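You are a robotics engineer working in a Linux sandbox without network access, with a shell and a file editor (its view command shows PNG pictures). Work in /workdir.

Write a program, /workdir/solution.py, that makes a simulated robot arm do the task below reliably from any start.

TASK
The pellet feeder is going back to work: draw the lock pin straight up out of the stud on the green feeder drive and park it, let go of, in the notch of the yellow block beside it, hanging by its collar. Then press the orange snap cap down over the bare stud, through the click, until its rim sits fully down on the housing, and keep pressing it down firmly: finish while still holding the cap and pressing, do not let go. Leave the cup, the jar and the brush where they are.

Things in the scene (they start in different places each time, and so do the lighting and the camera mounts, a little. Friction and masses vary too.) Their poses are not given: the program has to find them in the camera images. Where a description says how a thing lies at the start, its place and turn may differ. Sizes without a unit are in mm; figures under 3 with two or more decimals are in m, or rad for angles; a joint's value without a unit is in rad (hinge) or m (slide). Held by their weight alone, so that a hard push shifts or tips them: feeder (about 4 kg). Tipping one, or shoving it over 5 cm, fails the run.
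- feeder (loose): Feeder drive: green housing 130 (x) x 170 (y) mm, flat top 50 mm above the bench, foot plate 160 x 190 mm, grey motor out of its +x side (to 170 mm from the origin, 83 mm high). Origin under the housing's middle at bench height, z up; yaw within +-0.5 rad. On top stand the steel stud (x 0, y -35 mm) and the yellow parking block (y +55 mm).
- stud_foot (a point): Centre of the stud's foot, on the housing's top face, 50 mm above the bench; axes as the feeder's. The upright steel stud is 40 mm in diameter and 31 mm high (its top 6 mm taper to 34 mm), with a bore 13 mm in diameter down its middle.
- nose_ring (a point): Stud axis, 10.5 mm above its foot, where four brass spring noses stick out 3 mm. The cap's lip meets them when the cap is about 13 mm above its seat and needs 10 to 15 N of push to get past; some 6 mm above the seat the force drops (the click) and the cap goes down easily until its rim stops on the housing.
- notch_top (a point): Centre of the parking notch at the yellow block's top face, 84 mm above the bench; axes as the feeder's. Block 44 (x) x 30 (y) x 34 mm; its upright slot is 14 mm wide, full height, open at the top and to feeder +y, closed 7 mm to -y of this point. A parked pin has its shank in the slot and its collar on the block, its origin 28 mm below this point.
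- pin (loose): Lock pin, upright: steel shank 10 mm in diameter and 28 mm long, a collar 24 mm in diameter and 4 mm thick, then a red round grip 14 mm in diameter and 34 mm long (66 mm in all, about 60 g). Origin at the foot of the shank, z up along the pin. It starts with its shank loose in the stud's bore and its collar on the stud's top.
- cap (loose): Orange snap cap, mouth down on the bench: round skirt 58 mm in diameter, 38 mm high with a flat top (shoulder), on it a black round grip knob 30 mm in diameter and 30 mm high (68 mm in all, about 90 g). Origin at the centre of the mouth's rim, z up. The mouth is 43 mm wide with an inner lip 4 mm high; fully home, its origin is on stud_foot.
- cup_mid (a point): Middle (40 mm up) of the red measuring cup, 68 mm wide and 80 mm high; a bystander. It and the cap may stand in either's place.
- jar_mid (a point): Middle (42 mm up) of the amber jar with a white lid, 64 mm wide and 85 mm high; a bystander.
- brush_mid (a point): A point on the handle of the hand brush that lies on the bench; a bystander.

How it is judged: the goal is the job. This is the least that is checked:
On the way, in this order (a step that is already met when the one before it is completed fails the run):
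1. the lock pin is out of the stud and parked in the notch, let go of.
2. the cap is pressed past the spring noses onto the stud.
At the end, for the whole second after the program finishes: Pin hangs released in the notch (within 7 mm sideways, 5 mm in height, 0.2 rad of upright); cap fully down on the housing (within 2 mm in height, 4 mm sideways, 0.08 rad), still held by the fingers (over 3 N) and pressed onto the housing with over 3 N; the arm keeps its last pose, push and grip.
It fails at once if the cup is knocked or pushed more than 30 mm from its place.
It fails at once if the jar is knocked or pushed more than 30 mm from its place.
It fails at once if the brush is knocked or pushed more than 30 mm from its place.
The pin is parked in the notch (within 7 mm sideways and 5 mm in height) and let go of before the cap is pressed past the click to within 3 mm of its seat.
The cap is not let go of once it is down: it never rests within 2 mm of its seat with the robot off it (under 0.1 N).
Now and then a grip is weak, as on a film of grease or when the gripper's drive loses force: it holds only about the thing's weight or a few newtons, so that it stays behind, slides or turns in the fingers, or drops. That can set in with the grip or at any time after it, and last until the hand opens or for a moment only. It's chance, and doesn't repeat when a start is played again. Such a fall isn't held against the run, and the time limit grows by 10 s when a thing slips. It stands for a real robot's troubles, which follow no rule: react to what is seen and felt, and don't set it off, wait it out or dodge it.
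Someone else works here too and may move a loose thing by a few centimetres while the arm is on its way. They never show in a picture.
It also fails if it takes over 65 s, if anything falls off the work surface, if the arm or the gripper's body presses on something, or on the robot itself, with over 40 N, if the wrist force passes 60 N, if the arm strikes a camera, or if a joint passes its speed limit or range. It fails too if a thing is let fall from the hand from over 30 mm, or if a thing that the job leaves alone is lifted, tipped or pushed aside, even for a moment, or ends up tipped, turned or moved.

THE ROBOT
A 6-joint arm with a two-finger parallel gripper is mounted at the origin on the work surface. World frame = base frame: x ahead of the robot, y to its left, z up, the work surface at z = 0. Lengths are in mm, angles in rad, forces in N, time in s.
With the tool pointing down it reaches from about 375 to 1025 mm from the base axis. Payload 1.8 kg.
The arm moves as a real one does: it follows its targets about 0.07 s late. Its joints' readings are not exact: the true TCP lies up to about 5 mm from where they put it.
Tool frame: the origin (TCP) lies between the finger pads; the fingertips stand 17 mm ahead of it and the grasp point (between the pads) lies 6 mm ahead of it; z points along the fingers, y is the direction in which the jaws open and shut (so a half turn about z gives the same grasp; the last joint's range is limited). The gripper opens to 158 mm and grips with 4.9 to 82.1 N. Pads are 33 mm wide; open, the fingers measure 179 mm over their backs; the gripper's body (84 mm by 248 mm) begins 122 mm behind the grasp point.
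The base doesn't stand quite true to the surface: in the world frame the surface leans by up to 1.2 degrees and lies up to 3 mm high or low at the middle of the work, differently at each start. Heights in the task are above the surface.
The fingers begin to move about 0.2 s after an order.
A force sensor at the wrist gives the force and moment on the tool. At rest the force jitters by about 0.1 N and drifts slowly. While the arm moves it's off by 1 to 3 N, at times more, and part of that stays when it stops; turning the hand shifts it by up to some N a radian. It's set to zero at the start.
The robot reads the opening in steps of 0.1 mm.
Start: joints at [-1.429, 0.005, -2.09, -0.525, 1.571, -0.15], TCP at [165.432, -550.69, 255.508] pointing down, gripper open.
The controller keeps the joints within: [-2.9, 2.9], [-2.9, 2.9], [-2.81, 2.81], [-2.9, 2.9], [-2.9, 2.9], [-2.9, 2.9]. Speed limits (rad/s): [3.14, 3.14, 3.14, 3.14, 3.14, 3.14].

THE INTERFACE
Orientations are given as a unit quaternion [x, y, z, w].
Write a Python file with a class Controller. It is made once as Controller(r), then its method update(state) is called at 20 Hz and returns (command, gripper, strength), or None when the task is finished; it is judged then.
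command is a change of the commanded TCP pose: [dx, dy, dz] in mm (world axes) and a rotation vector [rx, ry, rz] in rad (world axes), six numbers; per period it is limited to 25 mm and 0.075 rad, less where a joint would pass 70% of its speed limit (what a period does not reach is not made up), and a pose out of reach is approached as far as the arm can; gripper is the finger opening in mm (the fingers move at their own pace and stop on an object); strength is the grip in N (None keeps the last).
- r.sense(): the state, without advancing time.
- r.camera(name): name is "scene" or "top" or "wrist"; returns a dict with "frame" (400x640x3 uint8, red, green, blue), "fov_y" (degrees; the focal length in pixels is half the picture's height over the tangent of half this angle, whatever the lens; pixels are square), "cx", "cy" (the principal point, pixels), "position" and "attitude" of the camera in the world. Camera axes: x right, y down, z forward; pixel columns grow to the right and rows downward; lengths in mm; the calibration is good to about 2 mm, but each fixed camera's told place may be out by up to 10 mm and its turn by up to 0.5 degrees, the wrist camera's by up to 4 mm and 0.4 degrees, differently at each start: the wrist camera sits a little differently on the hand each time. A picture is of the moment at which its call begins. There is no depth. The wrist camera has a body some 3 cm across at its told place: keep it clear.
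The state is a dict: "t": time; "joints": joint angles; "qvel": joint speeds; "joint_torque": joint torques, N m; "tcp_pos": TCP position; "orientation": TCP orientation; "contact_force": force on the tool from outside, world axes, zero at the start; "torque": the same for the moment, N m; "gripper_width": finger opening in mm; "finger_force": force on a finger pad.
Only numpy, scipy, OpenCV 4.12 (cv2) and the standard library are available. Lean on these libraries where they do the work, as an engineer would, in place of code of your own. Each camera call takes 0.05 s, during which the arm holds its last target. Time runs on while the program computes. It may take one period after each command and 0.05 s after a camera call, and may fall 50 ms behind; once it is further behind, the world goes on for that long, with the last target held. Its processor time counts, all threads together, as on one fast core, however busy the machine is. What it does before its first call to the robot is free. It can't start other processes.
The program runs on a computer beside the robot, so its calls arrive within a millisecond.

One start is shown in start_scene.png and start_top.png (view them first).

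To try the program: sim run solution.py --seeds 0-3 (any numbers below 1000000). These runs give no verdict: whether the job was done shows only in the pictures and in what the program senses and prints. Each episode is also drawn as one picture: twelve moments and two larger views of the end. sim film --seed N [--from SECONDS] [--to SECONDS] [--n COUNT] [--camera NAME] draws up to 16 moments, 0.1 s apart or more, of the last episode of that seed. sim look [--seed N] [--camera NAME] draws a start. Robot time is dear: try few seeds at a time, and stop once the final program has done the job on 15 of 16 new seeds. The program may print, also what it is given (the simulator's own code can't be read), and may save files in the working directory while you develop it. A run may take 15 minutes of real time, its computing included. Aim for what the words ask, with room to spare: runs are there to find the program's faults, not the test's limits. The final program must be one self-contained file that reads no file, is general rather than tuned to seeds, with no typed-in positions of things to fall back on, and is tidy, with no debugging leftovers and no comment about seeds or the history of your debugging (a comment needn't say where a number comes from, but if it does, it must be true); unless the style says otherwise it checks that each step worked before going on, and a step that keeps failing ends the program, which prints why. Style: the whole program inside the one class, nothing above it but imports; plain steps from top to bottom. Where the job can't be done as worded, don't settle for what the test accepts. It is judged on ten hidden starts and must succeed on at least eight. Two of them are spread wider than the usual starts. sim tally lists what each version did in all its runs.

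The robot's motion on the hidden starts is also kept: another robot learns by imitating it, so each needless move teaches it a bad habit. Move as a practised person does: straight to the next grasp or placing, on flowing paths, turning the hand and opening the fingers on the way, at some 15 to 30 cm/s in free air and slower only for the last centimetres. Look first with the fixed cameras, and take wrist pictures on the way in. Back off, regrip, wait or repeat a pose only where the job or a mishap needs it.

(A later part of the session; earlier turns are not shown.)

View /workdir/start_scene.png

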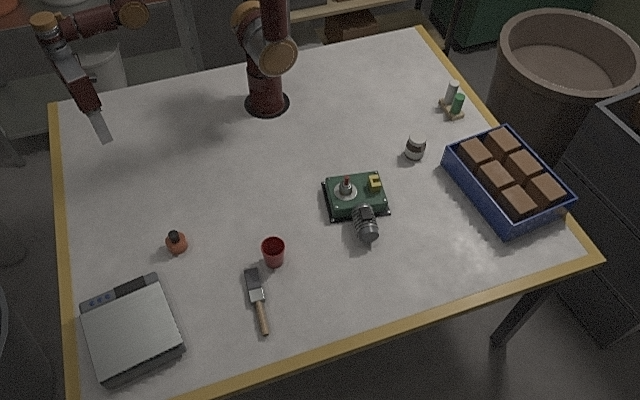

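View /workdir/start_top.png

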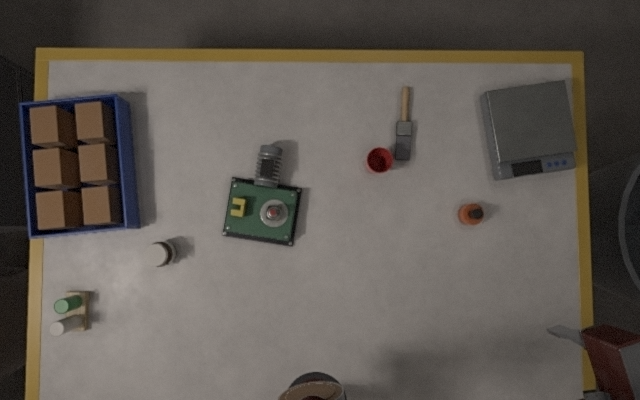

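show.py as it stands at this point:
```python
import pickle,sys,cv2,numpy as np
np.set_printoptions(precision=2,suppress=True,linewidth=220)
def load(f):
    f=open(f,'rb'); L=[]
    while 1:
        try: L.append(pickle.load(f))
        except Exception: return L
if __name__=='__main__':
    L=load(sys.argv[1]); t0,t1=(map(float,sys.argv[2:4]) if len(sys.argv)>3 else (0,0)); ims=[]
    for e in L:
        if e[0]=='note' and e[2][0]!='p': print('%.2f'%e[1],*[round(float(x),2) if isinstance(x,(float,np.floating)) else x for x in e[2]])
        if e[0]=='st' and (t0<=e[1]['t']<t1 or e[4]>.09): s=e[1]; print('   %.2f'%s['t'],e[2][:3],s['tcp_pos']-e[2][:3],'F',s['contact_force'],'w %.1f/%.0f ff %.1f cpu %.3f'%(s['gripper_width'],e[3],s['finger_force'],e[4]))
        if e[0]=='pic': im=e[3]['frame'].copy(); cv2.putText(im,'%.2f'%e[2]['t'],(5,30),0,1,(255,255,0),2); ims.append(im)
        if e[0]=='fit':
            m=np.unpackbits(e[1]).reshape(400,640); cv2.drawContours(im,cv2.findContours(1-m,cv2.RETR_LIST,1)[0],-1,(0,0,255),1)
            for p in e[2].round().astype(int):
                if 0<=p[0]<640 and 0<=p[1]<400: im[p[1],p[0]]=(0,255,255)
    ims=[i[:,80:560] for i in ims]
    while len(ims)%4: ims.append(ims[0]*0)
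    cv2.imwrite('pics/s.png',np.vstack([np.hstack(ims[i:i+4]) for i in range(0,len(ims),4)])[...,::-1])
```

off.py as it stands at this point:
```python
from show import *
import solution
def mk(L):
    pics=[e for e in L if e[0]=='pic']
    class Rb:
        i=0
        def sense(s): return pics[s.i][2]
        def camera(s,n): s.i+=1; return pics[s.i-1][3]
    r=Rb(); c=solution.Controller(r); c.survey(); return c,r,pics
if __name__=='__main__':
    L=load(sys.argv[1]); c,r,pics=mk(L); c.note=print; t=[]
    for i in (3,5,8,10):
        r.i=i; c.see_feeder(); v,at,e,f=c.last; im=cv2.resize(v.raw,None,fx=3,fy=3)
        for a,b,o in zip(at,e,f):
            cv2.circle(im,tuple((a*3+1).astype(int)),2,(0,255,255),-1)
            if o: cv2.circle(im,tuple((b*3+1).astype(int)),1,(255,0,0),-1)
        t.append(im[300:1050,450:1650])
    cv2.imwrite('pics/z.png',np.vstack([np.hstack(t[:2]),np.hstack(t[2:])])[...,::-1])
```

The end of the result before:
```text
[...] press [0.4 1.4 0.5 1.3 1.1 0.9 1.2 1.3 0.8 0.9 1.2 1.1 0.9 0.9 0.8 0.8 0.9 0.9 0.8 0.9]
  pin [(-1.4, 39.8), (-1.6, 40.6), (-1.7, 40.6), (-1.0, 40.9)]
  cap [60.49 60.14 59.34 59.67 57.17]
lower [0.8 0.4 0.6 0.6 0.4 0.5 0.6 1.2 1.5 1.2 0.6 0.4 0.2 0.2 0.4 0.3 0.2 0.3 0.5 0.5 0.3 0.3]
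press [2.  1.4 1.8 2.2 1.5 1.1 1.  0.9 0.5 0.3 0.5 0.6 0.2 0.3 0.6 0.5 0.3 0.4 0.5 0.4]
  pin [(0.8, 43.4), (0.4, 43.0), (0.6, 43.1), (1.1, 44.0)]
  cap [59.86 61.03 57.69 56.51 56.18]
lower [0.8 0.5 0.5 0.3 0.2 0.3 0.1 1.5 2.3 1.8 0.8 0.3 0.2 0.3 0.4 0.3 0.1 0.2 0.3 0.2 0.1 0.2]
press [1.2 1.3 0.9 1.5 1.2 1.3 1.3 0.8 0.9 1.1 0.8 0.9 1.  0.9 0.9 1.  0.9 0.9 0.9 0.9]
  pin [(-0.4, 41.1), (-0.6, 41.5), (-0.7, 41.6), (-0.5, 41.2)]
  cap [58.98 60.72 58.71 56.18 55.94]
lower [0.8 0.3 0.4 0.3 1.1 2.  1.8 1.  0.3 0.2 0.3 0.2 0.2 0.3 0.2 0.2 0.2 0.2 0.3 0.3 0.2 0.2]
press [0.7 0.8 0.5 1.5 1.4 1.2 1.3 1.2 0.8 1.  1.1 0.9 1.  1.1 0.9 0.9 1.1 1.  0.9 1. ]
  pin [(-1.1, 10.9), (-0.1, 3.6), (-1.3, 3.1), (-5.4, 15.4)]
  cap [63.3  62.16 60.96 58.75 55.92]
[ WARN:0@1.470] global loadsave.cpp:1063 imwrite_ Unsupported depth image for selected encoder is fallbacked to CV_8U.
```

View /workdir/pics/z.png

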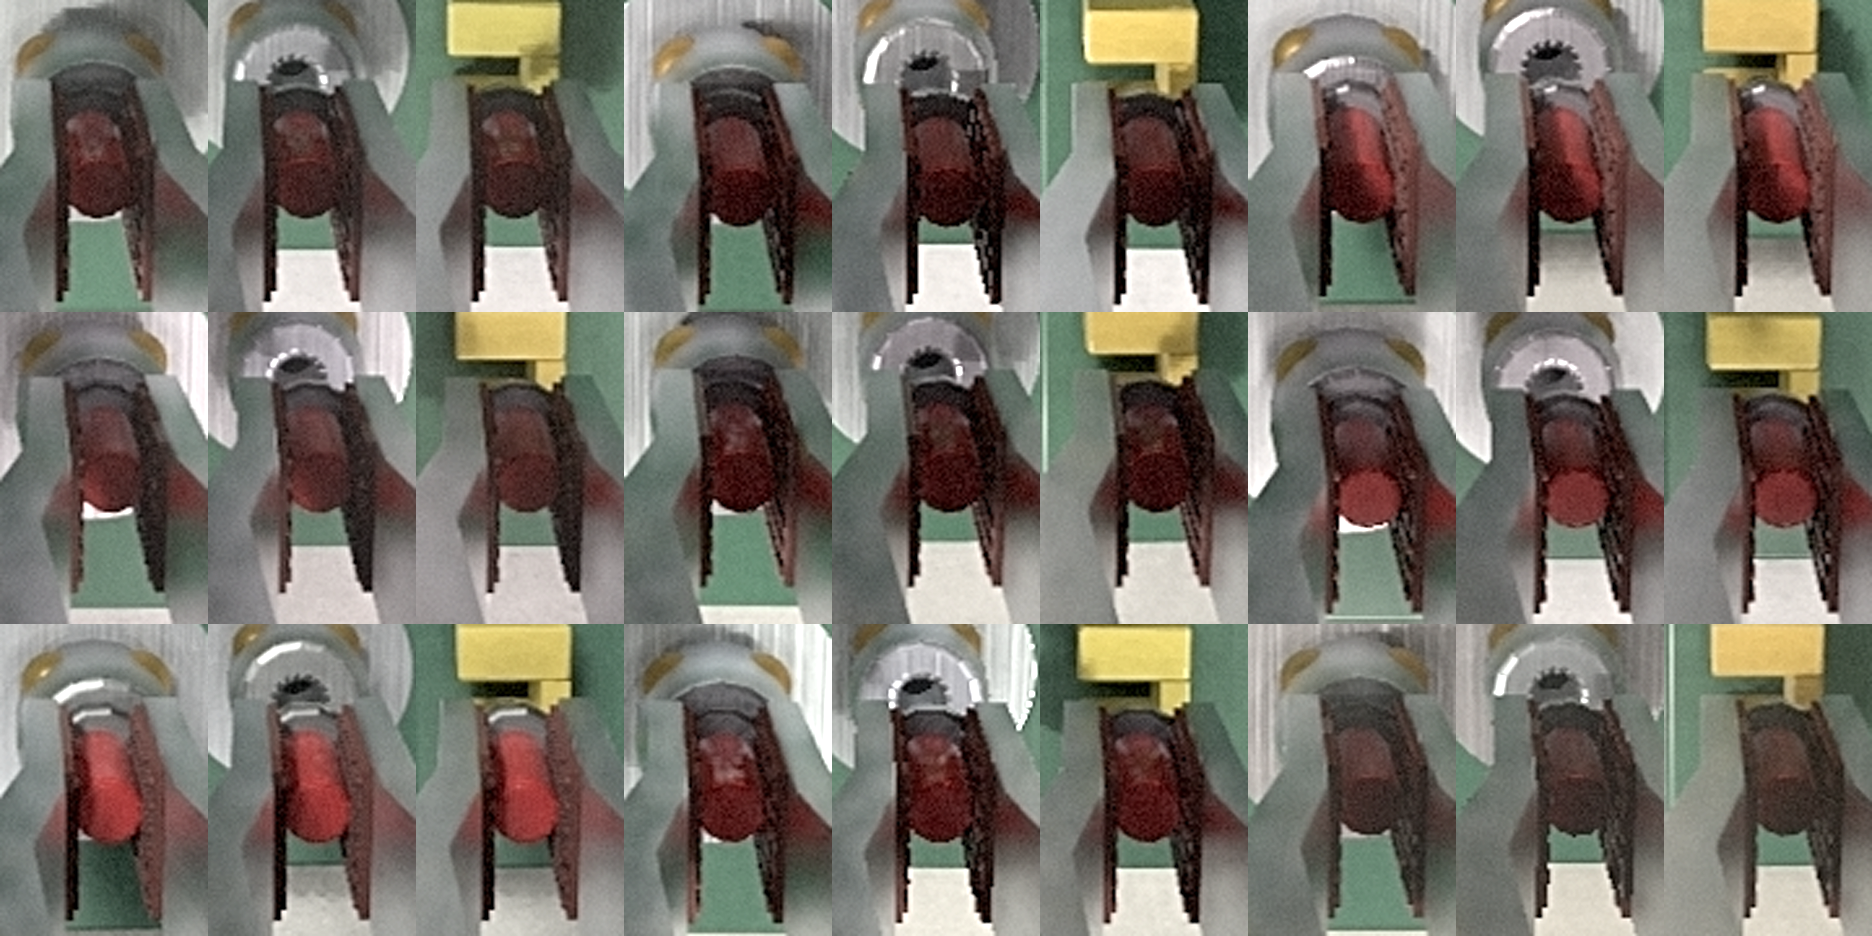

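```bash
cd /workdir; mkdir -p old; mv d/run_* old/; cat > solution.py <<'E'
from collections import deque
from types import SimpleNamespace

import cv2
import numpy as np
from scipy.optimize import least_squares
from scipy.spatial.transform import Rotation


class Controller:
    """Parks the lock pin in its notch, then presses the snap cap home and keeps pressing.

    The job is a generator that yields one command per period. Hand targets are
    (x, y, z, yaw, pitch); poses of things and cameras are 4x4 matrices. Units: mm, rad, N, s.
    """

    class Mishap(Exception):
        """A step went wrong in a way that another try may mend."""

    PERIOD = 0.05
    START = (165.432, -550.69, 255.508)                 # the arm's first commanded TCP position
    TIP = 17.0                                          # fingertips ahead of the TCP
    EASING = np.array([1, 2, 3, 4, 3, 2, 1]) / 16       # rounds off corners, starts and stops
    STUD_FOOT = (0, -35, 50)                            # points in the feeder's frame
    STUD_TOP = (0, -35, 81)
    NOTCH_TOP = (0, 56, 84)
    PIN_HOLD = TIP + 7.5                                # TCP above the underside of the pin's collar
    CAP_HOLD = TIP + 38                                 # TCP above the cap's rim, fingertips on its shoulder
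    GRIP = 40.0
    PRESS = 22.0
    TRIES = 4

    def __init__(self, r):
        cv2.setNumThreads(1)
        self.r = r
        self.state = r.sense()
        self.sent = np.array([*self.START, self.heading(self.hand_pose(self.state)), 0.0])
        self.halt()
        self.opening = self.state["gripper_width"]
        self.held_width = None
        self.recent_forces = deque([self.state["contact_force"]], 25)
        self.mount = np.eye(4)
        self.steps = self.job()

    def update(self, state):
        self.state = state
        self.recent_forces.append(state["contact_force"])
        try:
            return next(self.steps, None)
        except RuntimeError as why:
            print(f"Stopped at {state['t']:.1f} s: {why}.")
            return None

    def note(self, *a):
        pass

    # ---------------------------------------------------------------- the job

    def job(self):
        self.survey()
        yield from self.persist("parking the pin", self.move_pin, self.find_pin_again)
        yield from self.persist("fitting the cap", self.move_cap, self.find_cap_again)
        print(f"Pin parked, cap home and held down at {self.state['t']:.1f} s.")

    def persist(self, name, step, recover):
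        """Run a step; after a mishap, take stock and try it again."""
        for attempt in range(self.TRIES):
            try:
                if attempt:
                    yield from recover()
                return (yield from step())
            except self.Mishap as why:
                print(f"Mishap at {self.state['t']:.1f} s while {name}: {why}.")
                self.halt()
        raise RuntimeError(f"{name} failed {self.TRIES} times")

    def move_pin(self):
        if not self.parked:
            yield from self.grip_pin()
            yield from self.park_pin()

    def move_cap(self):
        yield from self.grip_cap()
        yield from self.place_cap()
        yield from self.press_cap()

    def grip_pin(self):
        def above(height):
            return self.over(self.on_feeder(self.STUD_TOP), self.PIN_HOLD + height, self.heading(self.feeder))

        self.opening = 44
        if self.distance(above(75)) > 150:
            yield from self.glide(above(85), 280, short=70)
            self.see_feeder()
            yield from self.glide(above(75), 220)
        yield from self.glide(above(38), 150)
        self.see_feeder(needed=True)
        yield from self.glide(above(0), 90)
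        view = self.see_feeder(needed=True)
        if not self.pin_stands(view, self.STUD_TOP):
            raise self.Mishap("the pin is not in the stud")
        yield from self.glide(above(0), 90)
        yield from self.rest(2)
        yield from self.close_on(14)

    def park_pin(self):
        def above(height, aside=0.0):
            point = self.on_feeder(np.add(self.NOTCH_TOP, (aside - off_centre, 0, 0)))
            return self.over(point, hold + height, self.heading(self.feeder))

        off_centre, _, hold = self.carry(np.linalg.inv(self.hand_pose(self.state)), self.on_feeder(self.STUD_TOP))
        self.note('grip', off_centre, _, hold)
        yield from self.glide(self.raised(12), 50)
        yield from self.glide(self.raised(43), 110)
        yield from self.glide(above(52), 170)
        yield from self.rest(2)
        self.see_feeder()

        # A stop at the height of the shank's length means the shank missed the slot.
        for aside in (0, 2.5, -2.5, 5, -5, 8, -8):
            yield from self.glide(above(50, aside), 60)
            touched = yield from self.glide(above(5, aside), 45, feel=6)
            if not touched:
                touched = yield from self.glide(above(-8, aside), 18, feel=4.5)
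            self.note('pin down', self.state['tcp_pos'] - above(0)[:3], touched)
            if touched and self.state["tcp_pos"][2] - above(0)[2] < 20:
                break
            yield from self.glide(self.raised(above(45)[2] - self.aim[2]), 80)
        else:
            raise RuntimeError("the pin will not go into the notch")

        yield from self.let_go(48)
        yield from self.glide(self.raised(52), 170)
        self.parked = self.pin_stands(self.see_feeder(), self.NOTCH_TOP)
        if not self.parked:
            raise self.Mishap("the pin did not stay in the notch")

    def grip_cap(self):
        def above(height):
            return self.over(self.cap[:3, 3], self.CAP_HOLD + height, yaw)

        yaw = self.yaw_clear_of_cup()
        self.opening = 50
        yield from self.glide(above(85), 260)
        self.see_cap()
        yield from self.glide(above(42), 160)
        self.see_cap(needed=True)
        yield from self.glide(above(7), 90)
        self.see_cap(needed=True)
        if not (yield from self.glide(above(-8), 18, feel=5)):
            raise self.Mishap("the fingertips did not meet the cap's shoulder")
        self.note('cap touch', self.state['tcp_pos'] - above(0)[:3])
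        if self.state["tcp_pos"][2] - above(0)[2] > 12:
            raise self.Mishap("a finger came down on the knob")
        self.aim = self.raised(2)
        yield from self.close_on(30)

    def place_cap(self):
        """Carry the cap over the bystanders and lower it over the stud as far as the noses."""
        def above(height):
            offset = self.attitude(self.aim).apply([off_centre, 0, 0])
            return self.over(self.on_feeder(self.STUD_FOOT) - offset, self.CAP_HOLD + height, self.aim[3])

        view = self.wrist_view()
        in_hand = self.frame((0, 0, self.CAP_HOLD), (np.pi, 0, 0))
        seen, share = self.fit_cap(view, view.hand @ in_hand, (4, 0.5, 0.3))
        off_centre = self.carry(np.linalg.inv(view.hand), seen[:3, 3])[0] if share > 0.4 else 0.0
        self.note('cap in hand', off_centre, share)

        carrying_height = max(above(56)[2], self.cap[2, 3] + self.CAP_HOLD + 50)
        yield from self.glide(self.raised(12), 80)
        yield from self.glide(self.raised(carrying_height - self.aim[2]), 200)
        yield from self.glide(above(56), 230)
        yield from self.rest(1)
        self.see_feeder()

        for _ in range(self.TRIES):
            yield from self.glide(above(52), 100)
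            yield from self.glide(above(17), 55, feel=7)
            if (yield from self.push(lambda height: height < 20)) < 20:
                return
            yield from self.glide(self.raised(above(56)[2] - self.aim[2]), 100)
            yield from self.rest(5)
            self.see_feeder()
        raise RuntimeError("the cap keeps landing on top of the stud")

    def press_cap(self):
        """Push through the click and leave the arm pressing, the knob firmly gripped."""
        height = yield from self.push()
        if height > 5:
            height = yield from self.push(force=1.5 * self.PRESS)
        self.note('seat', height, self.state['contact_force'] - self.zero, self.state['finger_force'])
        if height > 5:
            raise RuntimeError(f"the cap sticks {height:.0f} mm above its seat")

        # The fingertips keep pressing on the shoulder while a slack grip is renewed.
        for _ in range(self.TRIES):
            if self.state["finger_force"] > 0.6 * self.GRIP:
                return
            yield from self.let_go(38)
            yield from self.close_on(30)
            yield from self.push()
        raise RuntimeError("the grip on the seated cap stays slack")

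    # ---------------------------------------------------------------- after a mishap

    def back_off(self, height):
        self.held_width = None
        self.opening = 50
        yield from self.glide(self.raised(max(height - self.aim[2], 0)), 150)
        yield from self.rest(8)

    def find_pin_again(self):
        yield from self.back_off(self.on_feeder(self.STUD_TOP)[2] + 90)
        view = self.see_feeder(needed=True)
        self.parked = self.pin_stands(view, self.NOTCH_TOP)
        if not self.parked and not self.pin_stands(view, self.STUD_TOP):
            raise RuntimeError("the pin has fallen")

    def find_cap_again(self):
        yield from self.back_off(self.feeder[2, 3] + 170)
        self.see_cap(span=250, needed=True)

    def yaw_clear_of_cup(self):
        """The hand's yaw, turned just enough to keep a finger from coming down beside a nearby cup."""
        yaw = self.aim[3]
        if self.cup is None or np.linalg.norm(self.cup - self.cap[:2, 3]) > 110:
            return yaw
        dx, dy = self.cup - self.cap[:2, 3]
        bearing = (np.arctan2(dy, dx) - yaw + np.pi / 2) % np.pi - np.pi / 2
        return yaw + bearing - np.clip(bearing, -0.7, 0.7)

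    # ---------------------------------------------------------------- motion

    def over(self, point, height, yaw):
        return np.array([point[0], point[1], point[2] + height, yaw, 0.0])

    def raised(self, height):
        return self.aim + [0, 0, height, 0, 0]

    def distance(self, target):
        return np.linalg.norm(target[:3] - self.aim[:3])

    def attitude(self, target):
        return Rotation.from_euler("ZYX", [target[3], target[4], np.pi])

    def send(self, target):
        """The command that takes the commanded pose to the target; notices a thing gone from the hand."""
        if self.held_width and self.state["gripper_width"] < self.held_width - 4:
            raise self.Mishap("it slipped out of the fingers")
        turn = self.attitude(target) * self.attitude(self.sent).inv()
        command = np.r_[target[:3] - self.sent[:3], turn.as_rotvec()]
        self.sent = target
        return command, self.opening, self.GRIP

    def halt(self):
        self.aim = self.sent
        self.trail = deque([self.aim] * len(self.EASING), len(self.EASING))

    def follow(self):
        """One period of following the aim point through the easing filter."""
        self.trail.append(self.aim)
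        target = self.EASING @ np.array(self.trail)
        if target[2] < self.sent[2] - 0.1 and self.state["contact_force"][2] > 20:
            raise self.Mishap("the hand ran into something")
        return self.send(target)

    def rest(self, periods):
        for _ in range(periods):
            yield self.follow()

    def glide(self, target, speed, short=0.0, feel=np.inf):
        """Run the aim point straight to the target, or to `short` before it; the arm trails behind
        and flows into the next glide. Halts and returns True when pushed up by over `feel`."""
        self.zero = np.median(self.recent_forces, axis=0)
        while self.distance(target) >= short:
            gap = target - self.aim
            periods = max(self.distance(target) / speed, np.abs(gap[3:]).max()) / self.PERIOD
            self.aim = self.aim + gap / max(periods, 1)
            yield self.follow()
            if self.state["contact_force"][2] - self.zero[2] > feel:
                self.halt()
                return True
            if periods <= 1:
                break
        return False

    def push(self, far_enough=lambda height: False, force=PRESS):
        """Press the cap down, giving way sideways, until it stands still under the force.
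        Returns the height of its rim above the seat."""
        heights = deque(maxlen=7)
        for _ in range(100):
            felt = self.state["contact_force"] - self.zero
            heights.append(self.state["tcp_pos"][2] - self.CAP_HOLD - self.on_feeder(self.STUD_FOOT)[2])
            if far_enough(heights[-1]) or (len(heights) == 7 and np.ptp(heights) < 0.3 and felt[2] > 0.85 * force):
                break
            aside = np.clip(0.05 * (felt[:2] - np.clip(felt[:2], -2, 2)), -0.4, 0.4)
            down = np.clip(0.07 * (felt[2] - force), -1.3, 1.3)
            yield self.send(self.sent + [*aside, down, 0, 0])
        self.halt()
        return heights[-1]

    def close_on(self, width):
        self.opening = 0
        for _ in range(25):
            before = self.state["gripper_width"]
            yield self.follow()
            now = self.state["gripper_width"]
            if abs(now - before) < 0.3 and now < width + 3:
                break
        if abs(now - width) > 3:
            raise self.Mishap(f"the fingers closed to {now:.0f} mm, not {width} mm")
        self.held_width = width

    def let_go(self, opening):
        self.held_width, self.opening = None, opening
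        free = self.state["gripper_width"] + 4
        for _ in range(25):
            yield self.follow()
            if self.state["gripper_width"] > free:
                return

    # ---------------------------------------------------------------- finding things

    def survey(self):
        """Find feeder, cap and cup from above, and the wrist camera's true place from the finger pads."""
        view = self.picture("top")
        bench = np.array([*view.pose[:2, 3], 0])
        rough, score = self.spot_feeder(view, bench, 600, np.arange(-0.8, 0.81, 0.1))
        if score < 0.3:
            raise RuntimeError("the feeder is not to be seen")
        self.feeder, _ = self.fit_feeder(view, rough, 0.5)
        self.cap, score2 = self.spot_cap(view, bench, 600)
        if score2 < 0.15:
            raise RuntimeError("the cap is not to be seen")
        self.cup = self.spot_cup(view, bench, 600)
        self.note('top', self.feeder[:3, 3], score, self.cap[:3, 3], score2, self.cup)
        self.parked = False
        self.calibrate_wrist()

    def calibrate_wrist(self):
        view = self.picture("wrist")
        half, front, back, edges = 14.8, 14.1, -29.4, []        # a pad's dark face, in the tool frame
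        for side in (1, -1):
            face, root = side * view.width / 2, side * (view.width / 2 + 2.1)
            edges += [self.line((-half, face, front), (half, face, front), (0, 0, 1), 14),
                      self.line((-half, face, front), (-half, face, back), (-1, 0, 0), 14),
                      self.line((half, root, front), (half, root, back), (1, 0, 0), 14),
                      self.line((-half, root, back), (half, root, back), (0, 0, -1), 14)]
        dark = -cv2.morphologyEx(view.rgb[1], cv2.MORPH_OPEN, np.ones((3, 3)))
        seen, share = self.fit(view, [(dark, edges)], view.hand, (4, 4, 4, 0.004, 0.004, 0.01), (12, 12, 5))
        self.note('mount', (np.linalg.inv(seen) @ view.hand)[:3, 3], share)
        if share > 0.6:
            self.mount = np.linalg.inv(view.pose) @ view.hand @ np.linalg.inv(seen) @ view.pose

    def see_feeder(self, needed=False):
        view = self.wrist_view()
        if self.held_width:
            radius = self.held_width + 2
            self.hide(view, [(radius * np.cos(a), radius * np.sin(a), z) for a in np.arange(0, 6.3, 0.4) for z in (-13, 58)])
        rough, score = self.spot_feeder(view, self.feeder[:3, 3], 190, self.heading(self.feeder) + np.arange(-4, 5) * 0.07)
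        pose, share = self.fit_feeder(view, rough, 6)
        self.note('feeder', self.carry(pose, self.STUD_TOP), self.carry(pose, self.NOTCH_TOP), np.degrees(self.heading(pose)), np.degrees(pose[:2, 2]), score, share)
        if share > 0.5:
            self.feeder = pose
        elif needed:
            raise self.Mishap("the wrist camera cannot make out the feeder")
        return view

    def see_cap(self, span=130, needed=False):
        view = self.wrist_view()
        rough, score = self.spot_cap(view, self.cap[:3, 3], span)
        pose, share = self.fit_cap(view, rough, (20, 20, 5))
        self.note('cap', pose[:3, 3], score, share)
        if share > 0.5:
            self.cap = pose
        elif needed:
            raise self.Mishap("the wrist camera cannot make out the cap")

    def pin_stands(self, view, seat):
        """Whether the pin's red top shows where it is when its collar rests on this point of the feeder."""
        top = self.circle(np.add(seat, (0, 0, 38)), 4, np.arange(0, 6.3, 0.3))[0]
        where = np.float32(self.project(view, self.on_feeder(top)))[None]
        share = cv2.remap(self.red(view), where, None, cv2.INTER_NEAREST).mean() / 255
        self.note('stands', share)
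        return share > 0.5

    def red(self, view):
        return cv2.inRange(view.hsv, (0, 50, 25), (5, 255, 255)) | cv2.inRange(view.hsv, (168, 50, 25), (180, 255, 255))

    def spot_feeder(self, view, centre, span, yaws):
        u, v = np.meshgrid(*[np.arange(-30, 31) * 4.0] * 2)
        patterns = []
        for yaw in yaws:
            x, y = u * np.cos(yaw) + v * np.sin(yaw), v * np.cos(yaw) - u * np.sin(yaw)
            outside = np.maximum(np.abs(x) - 65, np.abs(y) - 85)
            disc_or_block = (np.hypot(x, y + 35) < 36) | ((np.abs(x) < 22) & (np.abs(y - 55) < 15))
            patterns.append(np.select([disc_or_block, outside < 0, outside < 18], [-1, 1, -1]))
        green = cv2.inRange(view.hsv, (48, 30, 20), (95, 255, 255))
        score, index, place = self.match(view, green, centre + [0, 0, 50], span, patterns, 4.0)
        return self.frame([*place, centre[2]], [0, 0, yaws[index]]), score

    def spot_cap(self, view, centre, span):
        radius = np.hypot(*np.meshgrid(*[np.arange(-16, 17) * 3.0] * 2))
        pattern = np.select([radius < 17, radius < 29, radius < 33, radius < 46], [0, 2.5, 0, -1])
        orange = cv2.inRange(view.hsv, (5, 70, 35), (13, 255, 255))
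        score, _, place = self.match(view, orange, centre + [0, 0, 38], span, [pattern], 3.0)
        return self.frame([*place, centre[2]]), score

    def spot_cup(self, view, centre, span):
        radius = np.hypot(*np.meshgrid(*[np.arange(-13, 14) * 4.0] * 2))
        pattern = np.select([radius < 34, radius < 48], [1, -1])
        score, _, place = self.match(view, self.red(view), centre + [0, 0, 60], span, [pattern], 4.0)
        return place if score > 0.3 else None

    def fit_feeder(self, view, pose, height_slack):
        """Fit the edges of the housing's top, the steel disc under the stud and the yellow block."""
        eye = self.carry(np.linalg.inv(pose), view.pose[:3, 3])
        housing = [self.circle((0, -35, 50.4), 36.5, np.arange(0, 6.28, 0.1), out=-1)]
        block = []
        for s in (1, -1):
            if s * eye[0] < 105:
                housing.append(self.line((s * 64.3, -85, 49), (s * 64.3, 85, 49), (s, 0, 0), 30))
            if s * eye[1] < 125:
                housing.append(self.line((-65, s * 84.4, 49), (65, s * 84.4, 49), (0, s, 0), 24))
            z = 50 if s * eye[0] > 22 else 83.5             # a side that faces the camera ends at its foot
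            block.append(self.line((s * 21.8, 40, z), (s * 21.8, 70, z), (s, 0, 0), 12))
            z = 50 if s * (eye[1] - 55) > 15 else 83.5
            block += [self.line((q * 7, 55 + s * 14.8, z), (q * 22, 55 + s * 14.8, z), (0, s, 0), 6) for q in (1, -1)]
        red, green, blue = view.rgb
        outlines = [(green - red, housing), ((red - blue) / 2, block)]
        return self.fit(view, outlines, pose, (20, 20, height_slack, 0.006, 0.006, 0.1), (10, 5))

    def fit_cap(self, view, pose, slack):
        """Fit the rim of the shoulder and the far rim of the knob."""
        away = -self.carry(np.linalg.inv(pose), view.pose[:3, 3])
        far_side = np.arctan2(away[1], away[0]) + np.linspace(-1.9, 1.9, 36)
        warm = (view.rgb[0] - view.rgb[2]) / 2
        outlines = [(warm, [self.circle((0, 0, 38), 28.0, np.arange(0, 6.28, 0.1))]),
                    (-warm, [self.circle((0, 0, 68), 14.55, far_side)])]
        return self.fit(view, outlines, pose, (*slack, 0.004, 0.004, 0.001), (10, 5))

    # ---------------------------------------------------------------- pictures

    def picture(self, name):
        state = self.r.sense()
        shot = self.r.camera(name)
        frame = shot["frame"]
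        if name == "top":                                   # most of it is the grey bench
            grey = np.median(frame[::8, ::8].reshape(-1, 3), axis=0)
            self.white_balance = np.diag(grey.mean() / grey)
        image = cv2.transform(cv2.GaussianBlur(frame, (5, 5), 1.0), self.white_balance)
        pose = self.frame(shot["position"], Rotation.from_quat(shot["attitude"]).as_rotvec())
        return SimpleNamespace(
            pose=pose @ self.mount if name == "wrist" else pose,
            focal=len(frame) / 2 / np.tan(np.radians(shot["fov_y"]) / 2),
            centre=(shot["cx"], shot["cy"]),
            hand=self.hand_pose(state),
            width=state["gripper_width"],
            rgb=cv2.split(np.float32(image)),
            hsv=cv2.cvtColor(image, cv2.COLOR_RGB2HSV),
            grey=cv2.GaussianBlur(np.float32(cv2.cvtColor(frame, cv2.COLOR_RGB2GRAY)), (3, 3), 0.7),
            clear=np.ones(frame.shape[:2], np.uint8))

    def wrist_view(self):
        """A wrist picture with the fingers and the gripper's body masked out."""
        view = self.picture("wrist")
        sections = [(17, 9), (-30, 11), (-55, 19), (-115, 19)]      # a finger's thickness along tool z
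        for side in (1, -1):
            for pair in zip(sections, sections[1:]):
                self.hide(view, [(x, side * (view.width / 2 + y), z)
                                 for z, thickness in pair for x in (18, -18) for y in (0, thickness)])
        view.clear[-42:] = 0
        return view

    def hide(self, view, tool_points):
        corners = self.project(view, self.carry(view.hand, tool_points))
        cv2.fillConvexPoly(view.clear, cv2.convexHull(np.int32(corners)), 0)

    def match(self, view, mask, centre, span, patterns, cell):
        """Lay a colour mask out on the level plane through `centre` and find the pattern that fits best.
        Returns its score (1 is perfect), its index and its place."""
        count = int(2 * span / cell)
        corners = np.float32([[0, 0], [count, 0], [count, count], [0, count]])
        ground = np.c_[centre[:2] - span + corners * cell, np.full(4, centre[2])]
        warp = cv2.getPerspectiveTransform(corners, np.float32(self.project(view, ground)))
        votes = (np.float32(mask > 0) * 2 - 1) * view.clear
        plan = cv2.warpPerspective(votes, warp, (count, count), flags=cv2.INTER_LINEAR | cv2.WARP_INVERSE_MAP)
        results = []
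        for index, pattern in enumerate(patterns):
            _, score, _, corner = cv2.minMaxLoc(cv2.matchTemplate(plan, np.float32(pattern), cv2.TM_CCORR))
            place = centre[:2] - span + (np.array(corner) + (len(pattern) - 1) / 2) * cell
            results.append((score / np.abs(pattern).sum(), index, place))
        return max(results)

    def fit(self, view, outlines, pose, slack, reaches):
        """Move a pose until its outlines lie on the picture's edges.

        `outlines` pairs an image with the edges across which it falls off outwards; `slack` is how far
        the pose may be out along and about its own axes. Colour edges are sought within each of `reaches`
        pixels in turn, then the sharper brightness edges close by. Returns the pose and the share of
        the visible outline that was found.
        """
        parts = [np.concatenate(edges, axis=1) for _, edges in outlines]
        model = np.concatenate(parts, axis=1)
        splits = np.cumsum([part.shape[1] for part in parts])[:-1]

        def moved(x):
            return pose @ self.frame(x[:3] * slack[:3], x[3:] * slack[3:])

        def misses(x):
            return np.sum((self.project(view, self.carry(moved(x), model[0])) - edge) * normal, axis=1)[found]

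        def cost(x):
            miss = misses(x) / (reach / 3)
            return np.r_[1.5 * miss / np.sqrt(1 + miss ** 2), x]

        x = np.zeros(6)
        for reach, by_colour in [(reach, True) for reach in reaches] + [(2, False)]:
            at, along, out = (self.project(view, points) for points in self.carry(moved(x), model))
            normal = (along - at)[:, ::-1] * [1, -1]
            normal *= (np.sign(np.sum(normal * (out - at), axis=1)) / np.linalg.norm(normal, axis=1))[:, None]
            gap = 8 if by_colour else 4                     # half pixels across which the fall is taken
            across = np.arange(-reach - gap / 4, reach + gap / 4 + 0.1, 0.5)
            probes = np.float32(at[:, None] + across[:, None] * normal[:, None])
            profile = np.vstack([cv2.remap(image if by_colour else view.grey, part, None, cv2.INTER_LINEAR)
                                 for (image, _), part in zip(outlines, np.split(probes, splits))])
            clear = cv2.remap(view.clear, probes, None, cv2.INTER_NEAREST)
            fall = (profile[:, :-gap] - profile[:, gap:]) * clear[:, :-gap] * clear[:, gap:]
            fall = fall if by_colour else np.abs(fall)
            offsets = across[gap // 2:-gap // 2]
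            weight = np.maximum(fall - 0.75 * fall.max(axis=1, keepdims=True), 0) + 1e-9
            weight *= np.abs(offsets - offsets[fall.argmax(axis=1), None]) <= 2
            edge = at + (weight @ offsets / weight.sum(axis=1))[:, None] * normal
            found = fall.max(axis=1) > 4
            x = least_squares(cost, x, method="lm", max_nfev=35, ftol=1e-3).x
            if by_colour:
                share = np.sum(np.abs(misses(x)) < 2) / max(clear.min(axis=1).sum(), 0.3 * len(at))
        return moved(x), share

    # ---------------------------------------------------------------- geometry

    def frame(self, position, rotvec=(0, 0, 0)):
        pose = np.eye(4)
        pose[:3, :3] = cv2.Rodrigues(np.array(rotvec, float))[0]
        pose[:3, 3] = position
        return pose

    def hand_pose(self, state):
        return self.frame(state["tcp_pos"], Rotation.from_quat(state["orientation"]).as_rotvec())

    def heading(self, pose):
        return np.arctan2(pose[1, 0], pose[0, 0])

    def carry(self, pose, points):
        return np.asarray(points, float) @ pose[:3, :3].T + pose[:3, 3]

    def on_feeder(self, points):
        return self.carry(self.feeder, points)

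    def project(self, view, points):
        seen = (points - view.pose[:3, 3]) @ view.pose[:3, :3]
        return seen[:, :2] / seen[:, 2:] * view.focal + view.centre

    def line(self, start, end, out, count):
        """Points on a straight edge, each with one neighbour along the edge and one outside it."""
        along = np.subtract(end, start, dtype=float)
        points = start + np.linspace(0.1, 0.9, count)[:, None] * along
        return np.stack([points, points + along / np.linalg.norm(along), points + out])

    def circle(self, centre, radius, angles, out=1):
        """The same for a level circle."""
        return np.stack([centre + r * np.c_[np.cos(a), np.sin(a), 0 * a]
                         for r, a in ((radius, angles), (radius, angles + 0.02), (radius + out, angles))])
E
sed -i 's/self.carry(out\[0\], o\[0\])/self.carry(out[0], np.concatenate(o,1)[0])/' wrap.txt
cat > go.sh <<'E'
cd /workdir; cat solution.py wrap.txt $2 > dev.py; sim run dev.py --seeds $1 | grep -v drawn | sed 's/peaks (forces.*limit)//' | tee o.txt
E
bash go.sh 2-5; for f in $(grep -o 'd/run.*pkl' o.txt); do echo $f; python3 show.py $f ; done
```

```text
seed 2: ran (9.95 s)
  : {'wrist_N': 17.96, 'joint_speed': 0.25}
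  printed:
    d/run_222179164_21668.pkl
    Mishap at 8.0 s while parking the pin: the pin did not stay in the notch.
    Stopped at 8.6 s: the pin has fallen.
seed 3: ran (16.75 s)
  : {'wrist_N': 44.97, 'joint_speed': 0.26}; upsets: ['cap was moved 25 mm at 1.7 s']
  printed:
    d/run_222179144_21670.pkl
    Pin parked, cap home and held down at 15.4 s.
seed 4: ran (18.1 s)
  : {'wrist_N': 22.02, 'joint_speed': 0.28}
  printed:
    d/run_222179170_21669.pkl
    Pin parked, cap home and held down at 16.8 s.
seed 5: ran (16.65 s)
  : {'wrist_N': 23.26, 'joint_speed': 0.19}
  printed:
    d/run_222179142_21671.pkl
    Pin parked, cap home and held down at 15.3 s.
4 run
d/run_222179164_21668.pkl
0.00 top [461.5  185.12   0.12] 0.78 [ 697.72 -117.49    0.  ] 0.96 [ 447.72 -203.49]
0.00 mount [ 1.41 -1.17 -0.79] 1.0
2.60 feeder [442.02 151.69  84.03] [478.18 235.18  87.59] -23.45 [-0.71 -0.08] 0.72 0.7
3.20 feeder [440.74 151.75  83.05] [476.97 235.18  86.99] -23.5 [-0.76 -0.31] 0.75 0.92
3.70 feeder [440.66 151.87  82.95] [476.73 235.39  86.5 ] -23.37 [-0.63 -0.1 ] 0.69 0.92
3.70 stands 1.0
4.30 grip -0.1 -0.03 24.68
5.60 feeder [440.76 152.88  84.08] [476.93 236.32  88.48] -23.45 [-0.7  -0.65] 0.71 0.82
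7.35 pin down [ 1.59  0.56 -1.42] True
7.95 feeder [438.55 151.82  81.22] [474.59 235.33  85.22] -23.37 [-0.72 -0.37] 0.67 0.86
7.95 stands 0.43
8.60 feeder [438.68 151.94  81.06] [474.87 235.38  85.18] -23.47 [-0.81 -0.41] 0.71 0.9
8.60 stands 0.43
8.60 stands 0.0
d/run_222179144_21670.pkl
0.00 top [410.4  115.29   0.27] 0.76 [ 522.   -183.93    0.  ] 0.9 [ 492.   -329.93]
0.00 mount [-1.48 -0.32  1.5 ] 1.0
2.30 feeder [415.51  87.29  79.89] [407.72 177.98  81.81] 4.9 [-0.36  0.66] 0.85 0.91
2.95 feeder [413.51  88.78  77.37] [406.27 179.5   79.88] 4.53 [-1.37  0.2 ] 0.75 0.81
3.50 feeder [413.32  88.48  76.56] [406.03 179.19  79.62] 4.55 [-1.36 -0.15] 0.68 0.76
3.50 stands 1.0
4.10 grip -0.32 -0.15 24.91
5.40 feeder [414.12  88.98  79.25] [406.92 179.64  83.6 ] 4.5 [-0.71 -0.91] 0.69 0.83
7.20 pin down [ 0.21  0.07 -3.7 ] True
7.80 feeder [412.94  88.86  78.63] [406.4  179.56  83.11] 4.08 [-0.82 -0.99] 0.69 0.8
7.80 stands 1.0
9.35 cap [ 513.43 -157.22   -0.66] 0.7 0.94
9.75 cap [ 512.99 -157.82   -5.49] 0.6 0.96
10.25 cap [ 512.71 -157.48   -4.08] 0.51 0.85
10.75 cap touch [ 1.46 -0.81  2.3 ]
11.15 cap in hand -0.51 0.62
13.10 feeder [414.4   87.43  78.65] [407.   178.12  81.86] 4.62 [-1.   -0.21] 0.61 0.64
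15.45 seat 0.43 [-17.89  -1.05  38.07] 44.38
d/run_222179170_21669.pkl
0.00 top [613.17 216.37  -0.05] 0.67 [ 409.59 -115.58    0.  ] 0.73 [ 605.59 -162.58]
0.00 mount [-2.24 -0.35 -3.31] 0.99
2.95 feeder [608.94 187.04  85.93] [646.45 269.95  88.96] -24.31 [ 0.91 -0.43] 0.78 0.77
3.60 feeder [607.85 187.68  85.56] [645.27 270.65  87.97] -24.28 [-0.29  0.54] 0.72 0.73
4.10 feeder [606.96 188.33  83.16] [644.56 271.2   85.92] -24.42 [-0.36  0.34] 0.65 0.7
4.10 stands 1.0
4.70 grip -0.1 0.18 24.43
6.00 feeder [607.35 188.18  85.33] [644.59 271.14  89.98] -24.18 [-0.46 -0.94] 0.67 0.69
7.90 pin down [ 0.08  0.43 -4.54] True
8.50 feeder [607.17 188.07  83.7 ] [644.3  271.13  87.26] -24.09 [-0.22 -0.28] 0.68 0.77
8.50 stands 0.62
10.30 cap [ 421.33 -119.49    9.81] 0.59 1.0
10.60 cap [ 420.66 -120.81    7.24] 0.59 1.01
11.10 cap [ 420.81 -121.      6.19] 0.45 1.15
11.80 cap touch [ 0.52 -0.56  0.77]
12.20 cap in hand -0.65 0.89
14.50 feeder [608.01 186.44  86.65] [645.89 269.14  90.62] -24.64 [-0.9  -0.26] 0.65 0.72
16.80 seat -1.29 [-8.31 -1.62 22.75] 49.36
d/run_222179142_21671.pkl
0.00 top [620.68  21.16  -0.14] 0.76 [ 573.64 -230.78    0.  ] 0.78 [ 437.64 -167.78]
0.00 mount [-4.13 -1.34 -1.87] 1.0
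2.40 feeder [619.   -13.63  83.83] [638.94  75.17  86.46] -12.66 [-0.2   0.28] 0.86 0.87
3.00 feeder [618.12 -12.52  80.82] [637.66  76.32  84.79] -12.43 [-0.68 -0.47] 0.74 0.85
3.55 feeder [617.95 -12.31  80.71] [637.2   76.61  84.34] -12.24 [-0.61 -0.27] 0.68 0.88
3.55 stands 1.0
4.15 grip -0.23 -0.28 24.37
5.45 feeder [617.83 -12.15  82.05] [637.35  76.64  87.07] -12.43 [-0.81 -1.13] 0.67 0.8
7.25 pin down [ 1.38  0.31 -2.28] True
7.85 feeder [616.82 -12.36  80.54] [636.51  76.41  85.19] -12.54 [-0.87 -0.87] 0.69 0.9
7.85 stands 0.62
9.15 cap [ 582.12 -234.29   -2.08] 0.63 1.0
9.50 cap [ 583.26 -235.27    0.69] 0.66 1.03
9.95 cap [ 581.36 -235.16   -5.09] 0.5 1.11
10.80 cap touch [ 1.19 -0.36  2.48]
11.20 cap in hand -1.02 0.92
13.00 feeder [617.77 -12.91  84.01] [638.32  75.74  86.87] -13.08 [-0.77  0.27] 0.65 0.86
15.35 seat -1.55 [-8.21  0.29 22.85] 45.96
```

```bash
cd /workdir; python3 show.py d/run_222179144_21670.pkl 13 16 | grep '^   '; python3 - <<'E'
from off import *
t=[]
for f in ['d/run_222179164_21668.pkl','d/run_222179170_21669.pkl','d/run_222179142_21671.pkl']:
    L=load(f); c,r,pics=mk(L); r.i=5; c.see_feeder(); r.i=6; v=c.see_feeder()
    im=cv2.resize(pics[6][3]['frame'],None,fx=5,fy=5,interpolation=cv2.INTER_CUBIC)
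    for z,rad in((122,7),(88,7),(88,12),(84,7)):
      for p in c.project(v,c.on_feeder(c.circle((0,56,z),rad,np.arange(0,6.3,.3))[0])): cv2.circle(im,tuple((p*5+2).astype(int)),1,(0,255,255),-1)
    t.append(im[850:1550,1450:2000])
cv2.imwrite('pics/z.png',np.hstack(t)[...,::-1])
E
```

View /workdir/pics/z.png

```text
   13.00 [423.3   65.93 158.64] [  8.12 -21.98  -0.28] F [-0.36  0.44 -1.47] w 29.3/0 ff 41.9 cpu 0.000
   13.05 [419.75  74.8  158.64] [  7.39 -20.21  -0.25] F [-0.16 -0.23 -1.2 ] w 29.3/0 ff 41.9 cpu 0.000
   13.10 [417.06  81.66 158.39] [  5.92 -16.72   0.01] F [-0.94  0.37 -1.58] w 29.3/0 ff 41.9 cpu 0.019
   13.20 [415.49  85.82 157.72] [ 1.98 -7.92  0.48] F [-2.34  3.33 -1.74] w 29.3/0 ff 41.9 cpu 0.000
   13.25 [414.86  87.78 156.46] [ 2.28 -9.25  1.89] F [ 0.27 -6.63 -1.71] w 29.3/0 ff 41.9 cpu 0.000
   13.30 [414.9   88.18 154.43] [ 0.36 -1.12  3.82] F [-2.52  4.55 -0.11] w 29.3/0 ff 41.9 cpu 0.000
   13.35 [415.15  87.93 151.97] [-1.94 -0.01  4.6 ] F [-1.27 -0.34 -0.49] w 29.3/0 ff 41.9 cpu 0.000
   13.40 [415.34  87.7  149.23] [-2.63  0.76  5.81] F [-2.2  -0.56 -0.96] w 29.3/0 ff 41.9 cpu 0.000
   13.45 [415.44  87.58 146.41] [-1.38  1.52  7.23] F [-0.35  1.8  -0.42] w 29.3/0 ff 41.9 cpu 0.000
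   13.50 [415.44  87.58 143.66] [-0.17  0.13  7.67] F [ 0.67 -1.27 -0.83] w 29.3/0 ff 41.9 cpu 0.000
   13.55 [415.44  87.58 140.91] [-0.16  1.46  7.23] F [-1.22  1.31 -1.97] w 29.3/0 ff 41.9 cpu 0.000
   13.60 [415.44  87.58 138.16] [-0.58  0.63  6.43] F [-0.93 -1.25 -3.06] w 29.3/0 ff 41.9 cpu 0.000
   13.65 [415.44  87.58 135.41] [-0.74  0.83  5.95] F [-0.01 -0.08 -1.98] w 29.3/0 ff 41.9 cpu 0.000
   13.70 [415.44  87.58 132.66] [-0.65  1.13  5.89] F [-1.38  0.73 -1.33] w 29.3/0 ff 41.9 cpu 0.000
   13.75 [415.44  87.58 129.91] [-0.35  0.63  5.89] F [-0.75 -1.37 -0.47] w 29.3/0 ff 41.9 cpu 0.000
   13.80 [415.44  87.58 127.2 ] [-0.24  1.05  5.86] F [-1.09  0.1  -0.61] w 29.3/0 ff 41.9 cpu 0.000
   13.85 [415.44  87.58 125.9 ] [-0.2   0.86  4.37] F [-0.78 -0.76 -1.51] w 29.3/0 ff 41.9 cpu 0.000
   13.90 [415.44  87.58 124.6 ] [-0.26  0.83  2.87] F [-0.21 -0.26 -1.69] w 29.3/0 ff 41.9 cpu 0.000
   13.95 [415.44  87.58 123.3 ] [-0.87  0.84  1.84] F [-1.15  0.16 -2.11] w 29.3/0 ff 41.9 cpu 0.000
   14.00 [415.44  87.58 122.  ] [-0.82  0.92  1.99] F [-1.4   0.45 -1.41] w 29.3/0 ff 41.9 cpu 0.000
   14.05 [415.44  87.58 120.7 ] [-0.12  0.94  2.63] F [-1.26  0.65 -0.71] w 29.3/0 ff 41.9 cpu 0.000
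   14.10 [415.44  87.58 119.4 ] [0.31 0.82 3.05] F [-0.95  0.14 -1.03] w 29.3/0 ff 41.9 cpu 0.000
   14.15 [415.44  87.58 118.1 ] [0.29 0.98 3.1 ] F [-1.2   0.21 -0.95] w 29.3/0 ff 41.9 cpu 0.000
   14.20 [415.44  87.58 116.8 ] [0.11 0.84 2.98] F [-0.86  0.03 -1.76] w 29.3/0 ff 41.9 cpu 0.000
   14.25 [415.44  87.58 115.5 ] [-0.01  0.92  2.89] F [-0.86  0.26 -1.58] w 29.3/0 ff 41.9 cpu 0.000
   14.30 [415.44  87.58 114.2 ] [-0.03  0.8   2.89] F [-0.7   0.44 -0.77] w 29.3/0 ff 41.3 cpu 0.000
   14.35 [415.42  87.58 113.  ] [0.2  0.63 2.96] F [-2.6  -0.22  3.73] w 29.3/0 ff 40.0 cpu 0.000
   14.40 [415.3   87.58 112.13] [1.06 0.63 3.18] F [-4.64  0.07  8.48] w 29.3/0 ff 40.0 cpu 0.000
   14.45 [415.1   87.58 111.43] [1.67 0.62 3.03] F [-6.14  0.5  11.02] w 29.3/0 ff 40.6 cpu 0.000
   14.50 [414.9   87.58 110.83] [2.07 0.61 2.86] F [-6.14  0.47 12.31] w 29.3/0 ff 40.3 cpu 0.000
   14.55 [414.67  87.58 110.34] [2.51 0.58 2.94] F [-6.72  0.37 13.96] w 29.3/0 ff 41.4 cpu 0.000
   14.60 [414.47  87.58 109.78] [2.67 0.56 3.04] F [-6.24  0.15 12.9 ] w 29.3/0 ff 40.9 cpu 0.000
   14.65 [414.34  87.58 109.03] [2.51 0.54 3.17] F [-4.77  0.01 10.12] w 29.3/0 ff 40.0 cpu 0.000
   14.70 [414.25  87.58 107.97] [2.   0.5  3.38] F [-3.78  0.44  5.77] w 29.3/0 ff 40.0 cpu 0.000
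   14.75 [414.25  87.58 106.67] [0.96 0.44 3.18] F [ 0.11  1.25 -2.43] w 29.3/0 ff 41.2 cpu 0.000
   14.80 [414.25  87.58 105.37] [0.44 0.4  3.04] F [ 0.95 -0.09 -3.86] w 29.3/0 ff 41.9 cpu 0.000
   14.85 [414.27  87.58 104.07] [0.37 0.44 3.03] F [ 2.22  0.01 -5.4 ] w 29.3/0 ff 42.5 cpu 0.000
   14.90 [414.27  87.58 102.77] [0.52 0.37 3.06] F [-0.06  0.22 -1.44] w 29.3/0 ff 41.1 cpu 0.000
   14.95 [414.27  87.58 101.47] [0.16 0.17 2.83] F [-0.76  0.3  -1.12] w 29.3/0 ff 40.9 cpu 0.000
   15.00 [414.25  87.58 100.41] [0.57 0.09 2.93] F [-2.69 -0.16  5.82] w 29.3/0 ff 42.9 cpu 0.000
   15.05 [414.06  87.58  99.89] [2.29 0.17 3.34] F [-5.87 -0.7  13.57] w 29.3/0 ff 44.2 cpu 0.000
   15.10 [413.66  87.58 100.59] [3.64 0.15 2.59] F [-16.4   -1.02  30.81] w 29.3/0 ff 44.0 cpu 0.000
   15.15 [413.26  87.58 101.44] [4.29 0.17 1.7 ] F [-16.81  -0.82  33.2 ] w 29.3/0 ff 44.1 cpu 0.000
   15.20 [412.86  87.58 101.94] [4.77 0.17 1.22] F [-13.3   -0.83  28.  ] w 29.3/0 ff 43.7 cpu 0.000
   15.25 [412.74  87.58 101.32] [4.75 0.17 1.89] F [-4.66 -0.37 12.12] w 29.3/0 ff 42.7 cpu 0.000
   15.30 [412.74  87.58 100.09] [4.42 0.18 3.14] F [ 0.12 -0.24  3.37] w 29.3/0 ff 42.4 cpu 0.000
   15.35 [412.74  87.58  99.06] [4.31 0.16 4.15] F [ 0.1  -0.01  6.13] w 29.3/0 ff 42.7 cpu 0.000
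   15.40 [412.6   87.58  98.72] [4.51 0.15 4.44] F [-4.81 -0.46 16.07] w 29.3/0 ff 43.4 cpu 0.000
   15.45 [412.6   87.58  98.72] [4.93 0.17 4.37] F [-18.05  -1.2   36.99] w 29.3/0 ff 44.4 cpu 0.000
```

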